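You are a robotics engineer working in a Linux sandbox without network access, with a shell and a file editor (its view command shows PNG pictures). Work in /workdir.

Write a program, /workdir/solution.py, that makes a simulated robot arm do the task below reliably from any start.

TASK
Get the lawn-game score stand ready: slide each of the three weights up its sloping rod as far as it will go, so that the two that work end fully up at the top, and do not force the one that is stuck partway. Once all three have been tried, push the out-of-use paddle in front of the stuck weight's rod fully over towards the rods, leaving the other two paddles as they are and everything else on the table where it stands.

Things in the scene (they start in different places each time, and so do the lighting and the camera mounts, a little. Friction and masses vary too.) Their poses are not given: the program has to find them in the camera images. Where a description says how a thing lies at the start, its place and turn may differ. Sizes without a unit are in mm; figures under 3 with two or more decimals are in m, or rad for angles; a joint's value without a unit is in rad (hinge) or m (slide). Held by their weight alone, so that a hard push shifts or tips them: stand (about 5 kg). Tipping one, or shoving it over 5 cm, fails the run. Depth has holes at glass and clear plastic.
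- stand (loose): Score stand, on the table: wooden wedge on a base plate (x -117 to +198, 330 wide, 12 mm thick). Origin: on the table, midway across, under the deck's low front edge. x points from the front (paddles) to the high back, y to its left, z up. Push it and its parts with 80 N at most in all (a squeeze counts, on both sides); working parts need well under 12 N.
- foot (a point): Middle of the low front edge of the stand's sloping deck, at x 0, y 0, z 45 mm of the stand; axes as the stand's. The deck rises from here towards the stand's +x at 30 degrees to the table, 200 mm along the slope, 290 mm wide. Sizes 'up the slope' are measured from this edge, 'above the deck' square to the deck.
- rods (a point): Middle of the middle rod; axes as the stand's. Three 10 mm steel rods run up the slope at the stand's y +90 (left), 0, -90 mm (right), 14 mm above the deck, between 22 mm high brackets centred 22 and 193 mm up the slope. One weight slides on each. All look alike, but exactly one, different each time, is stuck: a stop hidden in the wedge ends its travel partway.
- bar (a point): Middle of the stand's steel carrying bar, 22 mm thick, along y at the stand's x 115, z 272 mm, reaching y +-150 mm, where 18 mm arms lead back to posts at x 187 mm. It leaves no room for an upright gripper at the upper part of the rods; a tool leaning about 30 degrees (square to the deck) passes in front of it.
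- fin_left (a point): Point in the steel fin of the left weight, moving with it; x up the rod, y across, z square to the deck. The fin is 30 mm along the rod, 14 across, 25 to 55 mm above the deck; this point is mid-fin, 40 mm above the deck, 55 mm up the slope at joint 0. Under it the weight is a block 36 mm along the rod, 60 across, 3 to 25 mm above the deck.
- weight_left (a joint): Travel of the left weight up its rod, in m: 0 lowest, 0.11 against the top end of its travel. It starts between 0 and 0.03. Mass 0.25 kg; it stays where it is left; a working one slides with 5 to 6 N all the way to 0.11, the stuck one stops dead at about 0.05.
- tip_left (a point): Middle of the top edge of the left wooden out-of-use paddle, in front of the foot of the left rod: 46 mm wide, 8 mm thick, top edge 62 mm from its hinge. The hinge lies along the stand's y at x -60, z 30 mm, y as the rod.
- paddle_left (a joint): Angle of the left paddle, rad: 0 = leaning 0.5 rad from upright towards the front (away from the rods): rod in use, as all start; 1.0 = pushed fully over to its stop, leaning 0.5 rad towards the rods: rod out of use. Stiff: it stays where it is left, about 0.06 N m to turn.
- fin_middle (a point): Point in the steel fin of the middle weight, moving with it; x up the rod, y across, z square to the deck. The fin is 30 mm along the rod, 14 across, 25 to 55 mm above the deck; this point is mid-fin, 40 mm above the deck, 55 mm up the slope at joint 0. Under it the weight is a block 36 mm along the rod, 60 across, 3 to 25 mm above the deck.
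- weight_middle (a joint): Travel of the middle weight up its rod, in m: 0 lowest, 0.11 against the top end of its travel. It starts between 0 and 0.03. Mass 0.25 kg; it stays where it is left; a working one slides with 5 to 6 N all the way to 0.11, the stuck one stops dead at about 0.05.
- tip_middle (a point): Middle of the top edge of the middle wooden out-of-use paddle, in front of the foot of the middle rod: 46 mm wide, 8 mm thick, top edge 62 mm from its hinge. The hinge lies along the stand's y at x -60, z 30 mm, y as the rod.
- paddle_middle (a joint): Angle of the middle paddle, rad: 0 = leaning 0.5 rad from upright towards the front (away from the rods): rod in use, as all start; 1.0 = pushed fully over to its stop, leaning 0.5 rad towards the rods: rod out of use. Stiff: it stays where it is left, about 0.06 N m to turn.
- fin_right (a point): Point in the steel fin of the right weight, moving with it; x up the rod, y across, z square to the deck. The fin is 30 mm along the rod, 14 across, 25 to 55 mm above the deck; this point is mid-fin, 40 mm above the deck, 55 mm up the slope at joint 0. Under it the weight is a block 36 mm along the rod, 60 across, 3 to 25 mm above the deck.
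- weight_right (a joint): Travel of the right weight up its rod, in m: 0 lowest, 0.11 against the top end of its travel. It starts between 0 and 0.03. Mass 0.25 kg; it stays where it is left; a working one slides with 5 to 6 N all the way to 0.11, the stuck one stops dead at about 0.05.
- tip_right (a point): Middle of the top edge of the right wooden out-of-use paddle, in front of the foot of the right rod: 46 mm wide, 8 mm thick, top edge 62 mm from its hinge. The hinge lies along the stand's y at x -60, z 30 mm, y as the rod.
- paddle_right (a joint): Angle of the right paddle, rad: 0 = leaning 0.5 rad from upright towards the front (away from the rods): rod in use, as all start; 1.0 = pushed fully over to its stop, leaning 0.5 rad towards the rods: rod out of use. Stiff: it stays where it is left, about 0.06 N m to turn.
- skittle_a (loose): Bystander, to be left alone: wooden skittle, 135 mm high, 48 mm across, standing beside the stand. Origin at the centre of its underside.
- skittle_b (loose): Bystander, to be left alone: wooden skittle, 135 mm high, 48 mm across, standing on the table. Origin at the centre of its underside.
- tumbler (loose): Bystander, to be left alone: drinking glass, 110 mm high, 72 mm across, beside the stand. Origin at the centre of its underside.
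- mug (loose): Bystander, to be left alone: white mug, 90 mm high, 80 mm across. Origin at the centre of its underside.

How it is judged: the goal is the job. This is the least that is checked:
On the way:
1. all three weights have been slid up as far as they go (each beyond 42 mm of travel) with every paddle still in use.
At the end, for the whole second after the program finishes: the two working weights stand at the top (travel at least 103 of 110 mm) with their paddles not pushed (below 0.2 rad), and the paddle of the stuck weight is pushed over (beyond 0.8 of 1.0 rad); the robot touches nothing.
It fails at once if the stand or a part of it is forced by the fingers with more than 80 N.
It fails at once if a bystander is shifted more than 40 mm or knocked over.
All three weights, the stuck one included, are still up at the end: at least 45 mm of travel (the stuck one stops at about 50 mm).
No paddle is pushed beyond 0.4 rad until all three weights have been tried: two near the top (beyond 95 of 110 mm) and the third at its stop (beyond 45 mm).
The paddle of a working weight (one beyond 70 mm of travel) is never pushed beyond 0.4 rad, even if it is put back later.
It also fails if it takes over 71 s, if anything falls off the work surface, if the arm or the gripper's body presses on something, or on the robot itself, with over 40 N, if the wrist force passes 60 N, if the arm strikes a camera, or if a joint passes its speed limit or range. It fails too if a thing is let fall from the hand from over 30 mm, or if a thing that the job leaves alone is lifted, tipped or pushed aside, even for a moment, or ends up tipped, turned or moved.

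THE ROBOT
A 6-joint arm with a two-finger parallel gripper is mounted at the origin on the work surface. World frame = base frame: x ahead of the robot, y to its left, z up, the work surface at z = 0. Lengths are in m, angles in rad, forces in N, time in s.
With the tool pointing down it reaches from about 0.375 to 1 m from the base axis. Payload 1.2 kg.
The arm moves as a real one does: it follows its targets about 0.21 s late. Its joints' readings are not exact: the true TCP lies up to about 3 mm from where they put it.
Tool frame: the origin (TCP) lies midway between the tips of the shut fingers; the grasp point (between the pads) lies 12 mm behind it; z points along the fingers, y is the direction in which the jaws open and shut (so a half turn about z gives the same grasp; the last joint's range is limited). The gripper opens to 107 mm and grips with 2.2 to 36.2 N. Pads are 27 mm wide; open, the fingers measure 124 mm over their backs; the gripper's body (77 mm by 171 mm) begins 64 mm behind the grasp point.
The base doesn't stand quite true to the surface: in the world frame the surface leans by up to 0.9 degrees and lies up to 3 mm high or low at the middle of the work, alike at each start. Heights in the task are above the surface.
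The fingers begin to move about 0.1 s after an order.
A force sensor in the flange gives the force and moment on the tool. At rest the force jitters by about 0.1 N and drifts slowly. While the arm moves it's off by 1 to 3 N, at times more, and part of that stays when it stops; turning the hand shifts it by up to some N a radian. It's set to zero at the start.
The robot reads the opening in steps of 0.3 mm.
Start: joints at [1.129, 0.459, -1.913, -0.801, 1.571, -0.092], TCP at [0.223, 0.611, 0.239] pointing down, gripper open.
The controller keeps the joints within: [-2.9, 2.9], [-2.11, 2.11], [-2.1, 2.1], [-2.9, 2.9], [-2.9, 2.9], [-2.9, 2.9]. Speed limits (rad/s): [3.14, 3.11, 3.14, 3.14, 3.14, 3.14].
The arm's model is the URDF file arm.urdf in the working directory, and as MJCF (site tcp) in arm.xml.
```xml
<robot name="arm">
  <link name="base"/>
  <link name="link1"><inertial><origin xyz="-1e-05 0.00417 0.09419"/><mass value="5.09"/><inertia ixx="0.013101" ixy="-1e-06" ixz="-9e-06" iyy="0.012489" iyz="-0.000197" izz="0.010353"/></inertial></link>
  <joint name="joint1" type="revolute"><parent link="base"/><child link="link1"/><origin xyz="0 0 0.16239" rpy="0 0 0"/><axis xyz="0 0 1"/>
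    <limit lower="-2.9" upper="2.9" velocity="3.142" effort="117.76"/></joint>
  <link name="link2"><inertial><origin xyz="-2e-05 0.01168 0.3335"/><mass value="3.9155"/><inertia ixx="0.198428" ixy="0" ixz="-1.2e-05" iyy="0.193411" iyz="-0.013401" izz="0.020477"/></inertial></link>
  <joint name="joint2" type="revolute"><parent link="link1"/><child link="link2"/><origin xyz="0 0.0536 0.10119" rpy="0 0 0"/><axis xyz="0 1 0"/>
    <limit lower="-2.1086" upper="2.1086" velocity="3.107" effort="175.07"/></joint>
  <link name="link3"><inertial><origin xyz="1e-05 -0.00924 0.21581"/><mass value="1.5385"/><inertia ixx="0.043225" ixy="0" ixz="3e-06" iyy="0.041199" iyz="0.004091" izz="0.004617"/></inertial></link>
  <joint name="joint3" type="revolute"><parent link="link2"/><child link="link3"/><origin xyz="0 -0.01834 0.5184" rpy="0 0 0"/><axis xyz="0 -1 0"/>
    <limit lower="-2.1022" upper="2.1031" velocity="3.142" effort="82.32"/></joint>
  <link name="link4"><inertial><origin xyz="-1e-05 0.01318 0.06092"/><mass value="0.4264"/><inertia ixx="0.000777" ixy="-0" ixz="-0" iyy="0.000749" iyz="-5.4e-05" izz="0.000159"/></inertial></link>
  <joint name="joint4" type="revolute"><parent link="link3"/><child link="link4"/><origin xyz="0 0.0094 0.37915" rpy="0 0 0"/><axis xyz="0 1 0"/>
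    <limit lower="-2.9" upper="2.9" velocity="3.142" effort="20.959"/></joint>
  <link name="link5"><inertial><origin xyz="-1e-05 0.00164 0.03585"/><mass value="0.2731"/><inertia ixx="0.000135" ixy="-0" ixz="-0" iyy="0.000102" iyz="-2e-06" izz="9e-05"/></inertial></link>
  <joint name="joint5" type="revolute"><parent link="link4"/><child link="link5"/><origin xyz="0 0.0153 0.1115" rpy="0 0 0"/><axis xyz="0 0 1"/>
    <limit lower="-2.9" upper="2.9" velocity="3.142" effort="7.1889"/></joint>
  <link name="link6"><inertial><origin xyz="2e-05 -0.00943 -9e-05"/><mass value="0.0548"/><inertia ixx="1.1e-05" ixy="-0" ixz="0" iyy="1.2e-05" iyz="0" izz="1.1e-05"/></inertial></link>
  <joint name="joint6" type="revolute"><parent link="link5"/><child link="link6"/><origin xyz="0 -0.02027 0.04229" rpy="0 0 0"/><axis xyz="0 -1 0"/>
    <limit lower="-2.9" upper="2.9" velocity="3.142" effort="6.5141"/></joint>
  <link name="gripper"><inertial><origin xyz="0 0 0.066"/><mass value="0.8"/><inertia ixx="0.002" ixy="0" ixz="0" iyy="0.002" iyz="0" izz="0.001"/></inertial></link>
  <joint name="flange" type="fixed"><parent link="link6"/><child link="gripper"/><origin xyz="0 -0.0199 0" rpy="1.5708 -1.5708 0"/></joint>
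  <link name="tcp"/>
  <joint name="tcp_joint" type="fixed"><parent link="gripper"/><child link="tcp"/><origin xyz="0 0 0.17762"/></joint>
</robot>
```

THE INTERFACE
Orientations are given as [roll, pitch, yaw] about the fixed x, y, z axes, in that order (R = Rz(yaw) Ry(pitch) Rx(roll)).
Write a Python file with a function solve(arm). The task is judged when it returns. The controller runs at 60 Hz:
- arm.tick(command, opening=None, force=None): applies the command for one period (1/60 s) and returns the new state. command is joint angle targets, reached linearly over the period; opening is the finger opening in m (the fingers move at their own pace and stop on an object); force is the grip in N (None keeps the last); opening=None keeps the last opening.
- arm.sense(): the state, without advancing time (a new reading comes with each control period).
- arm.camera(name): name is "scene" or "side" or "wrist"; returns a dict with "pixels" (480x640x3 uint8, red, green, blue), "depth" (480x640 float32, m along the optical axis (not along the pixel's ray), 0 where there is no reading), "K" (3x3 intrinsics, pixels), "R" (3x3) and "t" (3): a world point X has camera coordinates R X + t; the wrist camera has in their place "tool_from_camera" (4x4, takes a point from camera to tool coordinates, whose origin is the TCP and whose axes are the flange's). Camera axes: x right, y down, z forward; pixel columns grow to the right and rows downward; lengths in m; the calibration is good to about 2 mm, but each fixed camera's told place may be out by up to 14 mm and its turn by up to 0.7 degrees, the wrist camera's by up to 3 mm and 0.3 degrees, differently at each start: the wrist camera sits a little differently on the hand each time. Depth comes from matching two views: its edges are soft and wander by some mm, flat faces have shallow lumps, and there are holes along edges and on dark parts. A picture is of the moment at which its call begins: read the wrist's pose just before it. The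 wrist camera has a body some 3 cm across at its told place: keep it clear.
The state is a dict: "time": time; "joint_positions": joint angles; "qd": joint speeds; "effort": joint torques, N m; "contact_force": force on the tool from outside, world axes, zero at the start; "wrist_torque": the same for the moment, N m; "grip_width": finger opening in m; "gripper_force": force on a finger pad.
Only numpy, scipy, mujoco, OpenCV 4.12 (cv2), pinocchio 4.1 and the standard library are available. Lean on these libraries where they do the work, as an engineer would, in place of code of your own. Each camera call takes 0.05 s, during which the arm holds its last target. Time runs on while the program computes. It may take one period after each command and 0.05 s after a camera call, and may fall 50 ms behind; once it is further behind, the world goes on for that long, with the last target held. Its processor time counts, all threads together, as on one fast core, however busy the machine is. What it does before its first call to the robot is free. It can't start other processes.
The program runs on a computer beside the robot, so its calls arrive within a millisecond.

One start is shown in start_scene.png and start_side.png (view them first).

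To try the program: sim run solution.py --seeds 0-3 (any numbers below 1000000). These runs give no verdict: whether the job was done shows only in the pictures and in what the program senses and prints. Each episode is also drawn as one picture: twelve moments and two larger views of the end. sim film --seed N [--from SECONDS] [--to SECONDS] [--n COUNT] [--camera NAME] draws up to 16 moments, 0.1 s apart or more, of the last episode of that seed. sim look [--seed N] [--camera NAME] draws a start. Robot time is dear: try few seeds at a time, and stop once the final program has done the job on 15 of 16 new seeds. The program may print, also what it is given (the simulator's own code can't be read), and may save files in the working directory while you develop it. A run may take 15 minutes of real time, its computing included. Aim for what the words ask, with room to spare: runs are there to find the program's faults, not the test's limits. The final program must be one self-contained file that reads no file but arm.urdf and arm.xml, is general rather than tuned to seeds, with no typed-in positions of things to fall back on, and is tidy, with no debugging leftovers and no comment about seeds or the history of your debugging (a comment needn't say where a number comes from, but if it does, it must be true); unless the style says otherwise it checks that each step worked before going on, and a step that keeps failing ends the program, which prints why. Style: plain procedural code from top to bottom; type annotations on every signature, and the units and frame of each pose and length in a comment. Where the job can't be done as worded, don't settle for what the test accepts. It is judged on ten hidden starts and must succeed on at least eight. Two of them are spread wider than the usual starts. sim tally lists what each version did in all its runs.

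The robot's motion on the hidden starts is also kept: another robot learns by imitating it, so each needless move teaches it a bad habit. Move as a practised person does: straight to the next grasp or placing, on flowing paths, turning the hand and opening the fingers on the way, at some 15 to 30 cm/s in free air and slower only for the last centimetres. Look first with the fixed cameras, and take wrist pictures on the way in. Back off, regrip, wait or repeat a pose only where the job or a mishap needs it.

```bash
cd /workdir; ls -la; cat arm.xml; sim --help; nproc
```

View /workdir/start_scene.png

View /workdir/start_side.png

```text
total 944
drwxr-xr-x  3 agent agent   4096 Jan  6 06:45 .
drwxr-xr-x 23 root  root    4096 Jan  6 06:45 ..
-rw-r--r--  1 agent agent   3038 Jan  1  1970 arm.urdf
-rw-r--r--  1 agent agent   2074 Jan  1  1970 arm.xml
drwxr-xr-x  2 agent agent   4096 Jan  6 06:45 pics
-rw-r--r--  1 agent agent 476119 Jan  1  1970 start_scene.png
-rw-r--r--  1 agent agent 463384 Jan  1  1970 start_side.png
<mujoco model="arm">
  <compiler angle="radian" eulerseq="XYZ"/>
  <worldbody>
    <body name="link1" pos="0 0 0.16239" euler="0 0 0">
      <joint name="joint1" axis="0 0 1" range="-2.9 2.9" armature="2.62"/>
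      <inertial pos="-1e-05 0.00417 0.09419" mass="5.09" fullinertia="0.013101 0.012489 0.010353 -1e-06 -9e-06 -0.000197"/>
      <body name="link2" pos="0 0.0536 0.10119" euler="0 0 0">
        <joint name="joint2" axis="0 1 0" range="-2.1086 2.1086" armature="6.61"/>
        <inertial pos="-2e-05 0.01168 0.3335" mass="3.9155" fullinertia="0.198428 0.193411 0.020477 0 -1.2e-05 -0.013401"/>
        <body name="link3" pos="0 -0.01834 0.5184" euler="0 0 0">
          <joint name="joint3" axis="0 -1 0" range="-2.1022 2.1031" armature="0.94"/>
          <inertial pos="1e-05 -0.00924 0.21581" mass="1.5385" fullinertia="0.043225 0.041199 0.004617 0 3e-06 0.004091"/>
          <body name="link4" pos="0 0.0094 0.37915" euler="0 0 0">
            <joint name="joint4" axis="0 1 0" range="-2.9 2.9" armature="0.122"/>
            <inertial pos="-1e-05 0.01318 0.06092" mass="0.4264" fullinertia="0.000777 0.000749 0.000159 -0 -0 -5.4e-05"/>
            <body name="link5" pos="0 0.0153 0.1115" euler="0 0 0">
              <joint name="joint5" axis="0 0 1" range="-2.9 2.9" armature="0.0224"/>
              <inertial pos="-1e-05 0.00164 0.03585" mass="0.2731" fullinertia="0.000135 0.000102 9e-05 -0 -0 -2e-06"/>
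              <body name="link6" pos="0 -0.02027 0.04229" euler="0 0 0">
                <joint name="joint6" axis="0 -1 0" range="-2.9 2.9" armature="0.013"/>
                <inertial pos="2e-05 -0.00943 -9e-05" mass="0.0548" fullinertia="1.1e-05 1.2e-05 1.1e-05 -0 0 0"/>
                <body name="gripper" pos="0 -0.0199 0" euler="1.5708 -1.5708 0">
                  <inertial pos="0 0 0.066" mass="0.8" diaginertia="0.002 0.002 0.001"/>
                  <site name="tcp" pos="0 0 0.17762"/>
                </body>
              </body>
            </body>
          </body>
        </body>
      </body>
    </body>
  </worldbody>
</mujoco>usage: sim [-h] {run,look,film,tally} ...

positional arguments:
  {run,look,film,tally}

options:
  -h, --help            show this help message and exit
4
```

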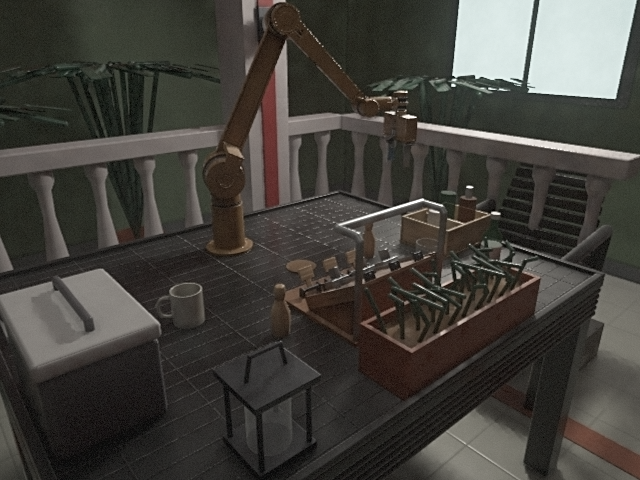

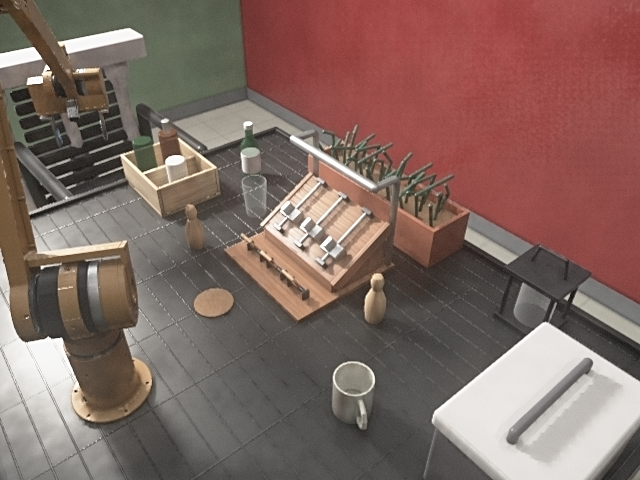

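```bash
cd /workdir; sim run --help; sim look --help; sim film --help; ls pics; cat > grab.py <<'E'
import numpy as np, pickle, time, os
def solve(arm):
    s=arm.sense()
    d={n:arm.camera(n) for n in ("scene","side","wrist")}
    d['s']=s
    os.makedirs('data',exist_ok=True)
    n=len(os.listdir('data'))
    pickle.dump(d,open(f'data/g{time.time_ns()}.pkl','wb'))
    print(s)
    for k in ("scene","side","wrist"):
        print(k,{a:np.round(b,3).tolist() for a,b in d[k].items() if a not in('pixels','depth')})
E
sim run grab.py --seeds 0-7; ls data pics
```

```text
usage: sim run [-h] [--seeds SEEDS] [--film] program

positional arguments:
  program

options:
  -h, --help     show this help message and exit
  --seeds SEEDS
  --film
usage: sim look [-h] [--seed SEED] [--camera CAMERA]

options:
  -h, --help       show this help message and exit
  --seed SEED
  --camera CAMERA
usage: sim film [-h] [--seed SEED] [--from START] [--to STOP] [--n N]
                [--camera CAMERA]

options:
  -h, --help       show this help message and exit
  --seed SEED
  --from START
  --to STOP
  --n N
  --camera CAMERA
seed 0: ran (1.45 s)
  peaks (forces smoothed over 0.04 s; joint_speed as a share of its limit): {'wrist_N': 0.02, 'joint_speed': 0.0}
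  printed:
    {'time': 0.0, 'joint_positions': array([ 1.12857062,  0.45909873, -1.91323301, -0.80003007,  1.57079792,
           -0.09246986]), 'qd': array([ 3.20221586e-04, -4.18929013e-04, -1.31573554e-03, -6.20109439e-04,
           -5.21482685e-04, -6.40441865e-05]), 'effort': array([ 9.83728983e-02, -2.04902689e+01,  8.29991626e+00, -1.99297058e+00,
           -3.04261592e-03,  1.38566456e-02]), 'contact_force': array([0., 0., 0.]), 'wrist_torque': array([-8.31072012e-05, -1.16934487e-03,  7.07348874e-04]), 'gripper_force': 0.0, 'grip_width': 0.106872}
    scene {'K': [[495.443, 0.0, 321.825], [0.0, 495.443, 238.269], [0.0, 0.0, 1.0]], 'R': [[0.645, 0.764, -0.006], [0.291, -0.253, -0.922], [-0.707, 0.593, -0.386]], 't': [-0.299, 0.023, 1.716]}
    side {'K': [[530.286, 0.0, 309.311], [0.0, 530.286, 233.142], [0.0, 0.0, 1.0]], 'R': [[0.796, -0.605, 0.009], [-0.366, -0.493, -0.789], [0.482, 0.625, -0.615]], 't': [-0.403, 0.294, 1.076]}
    wrist {'K': [[341.315, 0.0, 323.838], [0.0, 341.315, 239.953], [0.0, 0.0, 1.0]], 'tool_from_camera': [[0.0, -0.954, -0.299, 0.082], [1.0, -0.0, 0.001, -0.024], [-0.001, -0.299, 0.954, -0.157], [0.0, 0.0, 0.0, 1.0]]}
seed 1: ran (1.45 s)
  peaks (forces smoothed over 0.04 s; joint_speed as a share of its limit): {'wrist_N': 0.02, 'joint_speed': 0.0}
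  printed:
    {'time': 0.0, 'joint_positions': array([ 1.12860316,  0.45912855, -1.91327839, -0.80006245,  1.57080711,
           -0.09238381]), 'qd': array([-2.71427888e-04, -1.85739704e-06, -1.18954690e-03, -2.99635492e-04,
            1.12489312e-03,  6.82481579e-04]), 'effort': array([  0.10584162, -20.53543221,   8.31696247,  -1.98785578,
             0.03501632,   0.03215297]), 'contact_force': array([0., 0., 0.]), 'wrist_torque': array([0.01355337, 0.00903506, 0.00510706]), 'gripper_force': 0.0, 'grip_width': 0.106872}
    scene {'K': [[495.443, 0.0, 321.825], [0.0, 495.443, 238.269], [0.0, 0.0, 1.0]], 'R': [[0.652, 0.758, 0.001], [0.277, -0.237, -0.931], [-0.706, 0.608, -0.365]], 't': [-0.308, 0.012, 1.711]}
    side {'K': [[530.286, 0.0, 309.311], [0.0, 530.286, 233.142], [0.0, 0.0, 1.0]], 'R': [[0.78, -0.625, -0.014], [-0.399, -0.481, -0.78], [0.481, 0.615, -0.625]], 't': [-0.39, 0.312, 1.079]}
    wrist {'K': [[341.315, 0.0, 323.838], [0.0, 341.315, 239.953], [0.0, 0.0, 1.0]], 'tool_from_camera': [[0.0, -0.954, -0.299, 0.082], [1.0, -0.0, 0.001, -0.024], [-0.001, -0.299, 0.954, -0.157], [0.0, 0.0, 0.0, 1.0]]}
seed 2: ran (1.45 s)
  peaks (forces smoothed over 0.04 s; joint_speed as a share of its limit): {'wrist_N': 0.02, 'joint_speed': 0.0}
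  printed:
    {'time': 0.0, 'joint_positions': array([ 1.12864695,  0.45912966, -1.91325746, -0.8000331 ,  1.57077172,
           -0.0923577 ]), 'qd': array([-3.78120957e-04, -5.36034573e-04,  8.51309256e-05,  4.46657077e-05,
            7.10328311e-04, -6.93151963e-04]), 'effort': array([ 9.84966254e-02, -2.05657915e+01,  8.29857031e+00, -1.99365717e+00,
            8.25332626e-05, -2.47291334e-02]), 'contact_force': array([0., 0., 0.]), 'wrist_torque': array([-0.00020806,  0.00196901,  0.00148482]), 'gripper_force': 0.0, 'grip_width': 0.106872}
    scene {'K': [[495.443, 0.0, 321.825], [0.0, 495.443, 238.269], [0.0, 0.0, 1.0]], 'R': [[0.637, 0.77, -0.029], [0.279, -0.266, -0.923], [-0.718, 0.58, -0.384]], 't': [-0.289, 0.008, 1.717]}
    side {'K': [[530.286, 0.0, 309.311], [0.0, 530.286, 233.142], [0.0, 0.0, 1.0]], 'R': [[0.781, -0.624, 0.02], [-0.381, -0.501, -0.777], [0.495, 0.599, -0.629]], 't': [-0.413, 0.317, 1.082]}
    wrist {'K': [[341.315, 0.0, 323.838], [0.0, 341.315, 239.953], [0.0, 0.0, 1.0]], 'tool_from_camera': [[0.0, -0.954, -0.299, 0.082], [1.0, -0.0, 0.001, -0.024], [-0.001, -0.299, 0.954, -0.157], [0.0, 0.0, 0.0, 1.0]]}
seed 3: ran (1.45 s)
  peaks (forces smoothed over 0.04 s; joint_speed as a share of its limit): {'wrist_N': 0.02, 'joint_speed': 0.0}
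  printed:
    {'time': 0.0, 'joint_positions': array([ 1.12861539,  0.45912381, -1.91328996, -0.8000368 ,  1.5708509 ,
           -0.09240095]), 'qd': array([-5.19020948e-04,  2.74801607e-04, -3.65309984e-04,  2.14976481e-04,
            2.28912804e-05, -4.92233195e-04]), 'effort': array([ 6.96704049e-02, -2.06167981e+01,  8.29081114e+00, -1.95501743e+00,
            1.63350129e-02, -4.85897824e-03]), 'contact_force': array([0., 0., 0.]), 'wrist_torque': array([-0.01066982,  0.00167119,  0.00813387]), 'gripper_force': 0.0, 'grip_width': 0.106872}
    scene {'K': [[495.443, 0.0, 321.825], [0.0, 495.443, 238.269], [0.0, 0.0, 1.0]], 'R': [[0.637, 0.77, -0.018], [0.293, -0.263, -0.919], [-0.713, 0.581, -0.393]], 't': [-0.287, -0.013, 1.726]}
    side {'K': [[530.286, 0.0, 309.311], [0.0, 530.286, 233.142], [0.0, 0.0, 1.0]], 'R': [[0.781, -0.624, 0.025], [-0.37, -0.495, -0.786], [0.503, 0.605, -0.617]], 't': [-0.397, 0.302, 1.059]}
    wrist {'K': [[341.315, 0.0, 323.838], [0.0, 341.315, 239.953], [0.0, 0.0, 1.0]], 'tool_from_camera': [[0.0, -0.954, -0.299, 0.082], [1.0, -0.0, 0.001, -0.024], [-0.001, -0.299, 0.954, -0.157], [0.0, 0.0, 0.0, 1.0]]}
seed 4: ran (1.45 s)
  peaks (forces smoothed over 0.04 s; joint_speed as a share of its limit): {'wrist_N': 0.02, 'joint_speed': 0.0}
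  printed:
    {'time': 0.0, 'joint_positions': array([ 1.12861082,  0.45912992, -1.91326665, -0.80001071,  1.5708139 ,
           -0.09240317]), 'qd': array([-2.01123377e-04,  4.99213400e-05, -7.02298038e-04, -6.45928275e-04,
           -2.02979571e-04,  1.39473332e-04]), 'effort': array([ 9.24901884e-02, -2.05925142e+01,  8.29065687e+00, -1.97999906e+00,
           -3.07187524e-02, -1.87669513e-02]), 'contact_force': array([0., 0., 0.]), 'wrist_torque': array([ 0.00189274, -0.00354006,  0.01656574]), 'gripper_force': 0.0, 'grip_width': 0.106872}
    scene {'K': [[495.443, 0.0, 321.825], [0.0, 495.443, 238.269], [0.0, 0.0, 1.0]], 'R': [[0.633, 0.774, -0.025], [0.272, -0.252, -0.929], [-0.725, 0.581, -0.37]], 't': [-0.288, 0.043, 1.715]}
    side {'K': [[530.286, 0.0, 309.311], [0.0, 530.286, 233.142], [0.0, 0.0, 1.0]], 'R': [[0.818, -0.576, 0.003], [-0.361, -0.517, -0.776], [0.448, 0.633, -0.631]], 't': [-0.394, 0.286, 1.117]}
    wrist {'K': [[341.315, 0.0, 323.838], [0.0, 341.315, 239.953], [0.0, 0.0, 1.0]], 'tool_from_camera': [[0.0, -0.954, -0.299, 0.082], [1.0, -0.0, 0.001, -0.024], [-0.001, -0.299, 0.954, -0.157], [0.0, 0.0, 0.0, 1.0]]}
seed 5: ran (1.45 s)
  peaks (forces smoothed over 0.04 s; joint_speed as a share of its limit): {'wrist_N': 0.02, 'joint_speed': 0.0}
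  printed:
    {'time': 0.0, 'joint_positions': array([ 1.12861785,  0.45909542, -1.91327511, -0.80008641,  1.57082008,
           -0.09244405]), 'qd': array([ 1.24869294e-04,  7.50275348e-04, -8.76057089e-04, -1.02765644e-03,
            4.55598237e-04, -7.74963423e-05]), 'effort': array([ 9.58969291e-02, -2.06556379e+01,  8.25615998e+00, -1.96412477e+00,
           -3.99626202e-02,  1.61146734e-02]), 'contact_force': array([0., 0., 0.]), 'wrist_torque': array([-0.01594271, -0.00560723, -0.00136014]), 'gripper_force': 0.0, 'grip_width': 0.106872}
    scene {'K': [[495.443, 0.0, 321.825], [0.0, 495.443, 238.269], [0.0, 0.0, 1.0]], 'R': [[0.641, 0.767, 0.004], [0.292, -0.24, -0.926], [-0.709, 0.595, -0.378]], 't': [-0.299, 0.014, 1.721]}
    side {'K': [[530.286, 0.0, 309.311], [0.0, 530.286, 233.142], [0.0, 0.0, 1.0]], 'R': [[0.778, -0.628, -0.014], [-0.39, -0.465, -0.795], [0.493, 0.624, -0.607]], 't': [-0.378, 0.336, 1.089]}
    wrist {'K': [[341.315, 0.0, 323.838], [0.0, 341.315, 239.953], [0.0, 0.0, 1.0]], 'tool_from_camera': [[0.0, -0.954, -0.299, 0.082], [1.0, -0.0, 0.001, -0.024], [-0.001, -0.299, 0.954, -0.157], [0.0, 0.0, 0.0, 1.0]]}
seed 6: ran (1.45 s)
  peaks (forces smoothed over 0.04 s; joint_speed as a share of its limit): {'wrist_N': 0.02, 'joint_speed': 0.0}
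  printed:
    {'time': 0.0, 'joint_positions': array([ 1.1285677 ,  0.45909008, -1.91327628, -0.80005076,  1.5707609 ,
           -0.09236332]), 'qd': array([-5.70135414e-04,  5.84972165e-04, -3.95911201e-04, -7.13482627e-04,
           -8.21875358e-05,  2.03302573e-04]), 'effort': array([ 8.17804423e-02, -2.05961494e+01,  8.29629154e+00, -1.94772323e+00,
            3.30441264e-02,  1.54808736e-02]), 'contact_force': array([0., 0., 0.]), 'wrist_torque': array([ 0.0019719 , -0.01066912,  0.00735675]), 'gripper_force': 0.0, 'grip_width': 0.106872}
    scene {'K': [[495.443, 0.0, 321.825], [0.0, 495.443, 238.269], [0.0, 0.0, 1.0]], 'R': [[0.644, 0.765, -0.004], [0.293, -0.251, -0.922], [-0.707, 0.592, -0.386]], 't': [-0.3, 0.013, 1.715]}
    side {'K': [[530.286, 0.0, 309.311], [0.0, 530.286, 233.142], [0.0, 0.0, 1.0]], 'R': [[0.807, -0.589, 0.038], [-0.335, -0.51, -0.792], [0.486, 0.627, -0.609]], 't': [-0.408, 0.306, 1.081]}
    wrist {'K': [[341.315, 0.0, 323.838], [0.0, 341.315, 239.953], [0.0, 0.0, 1.0]], 'tool_from_camera': [[0.0, -0.954, -0.299, 0.082], [1.0, -0.0, 0.001, -0.024], [-0.001, -0.299, 0.954, -0.157], [0.0, 0.0, 0.0, 1.0]]}
seed 7: ran (1.45 s)
  peaks (forces smoothed over 0.04 s; joint_speed as a share of its limit): {'wrist_N': 0.02, 'joint_speed': 0.0}
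  printed:
    {'time': 0.0, 'joint_positions': array([ 1.12857962,  0.45913103, -1.91328322, -0.80009891,  1.57081416,
           -0.09243351]), 'qd': array([-0.00044879, -0.00012036, -0.00041374, -0.00018698,  0.00090134,
           -0.0005586 ]), 'effort': array([  0.09159588, -20.5573182 ,   8.26837578,  -1.9148774 ,
            -0.02630776,  -0.04781702]), 'contact_force': array([0., 0., 0.]), 'wrist_torque': array([ 0.01257275, -0.00438233, -0.01160847]), 'gripper_force': 0.0, 'grip_width': 0.106872}
    scene {'K': [[495.443, 0.0, 321.825], [0.0, 495.443, 238.269], [0.0, 0.0, 1.0]], 'R': [[0.662, 0.749, -0.039], [0.251, -0.27, -0.93], [-0.707, 0.606, -0.366]], 't': [-0.3, 0.03, 1.697]}
    side {'K': [[530.286, 0.0, 309.311], [0.0, 530.286, 233.142], [0.0, 0.0, 1.0]], 'R': [[0.794, -0.608, -0.016], [-0.388, -0.487, -0.782], [0.468, 0.627, -0.623]], 't': [-0.366, 0.304, 1.109]}
    wrist {'K': [[341.315, 0.0, 323.838], [0.0, 341.315, 239.953], [0.0, 0.0, 1.0]], 'tool_from_camera': [[0.0, -0.954, -0.299, 0.082], [1.0, -0.0, 0.001, -0.024], [-0.001, -0.299, 0.954, -0.157], [0.0, 0.0, 0.0, 1.0]]}
8 run
data:
g1799217980684832181.pkl
g1799217980691061755.pkl
g1799217980700869182.pkl
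g1799217980732524715.pkl
g1799217984864331360.pkl
g1799217985017714240.pkl
g1799217985041199207.pkl
g1799217985107900215.pkl

pics:
```

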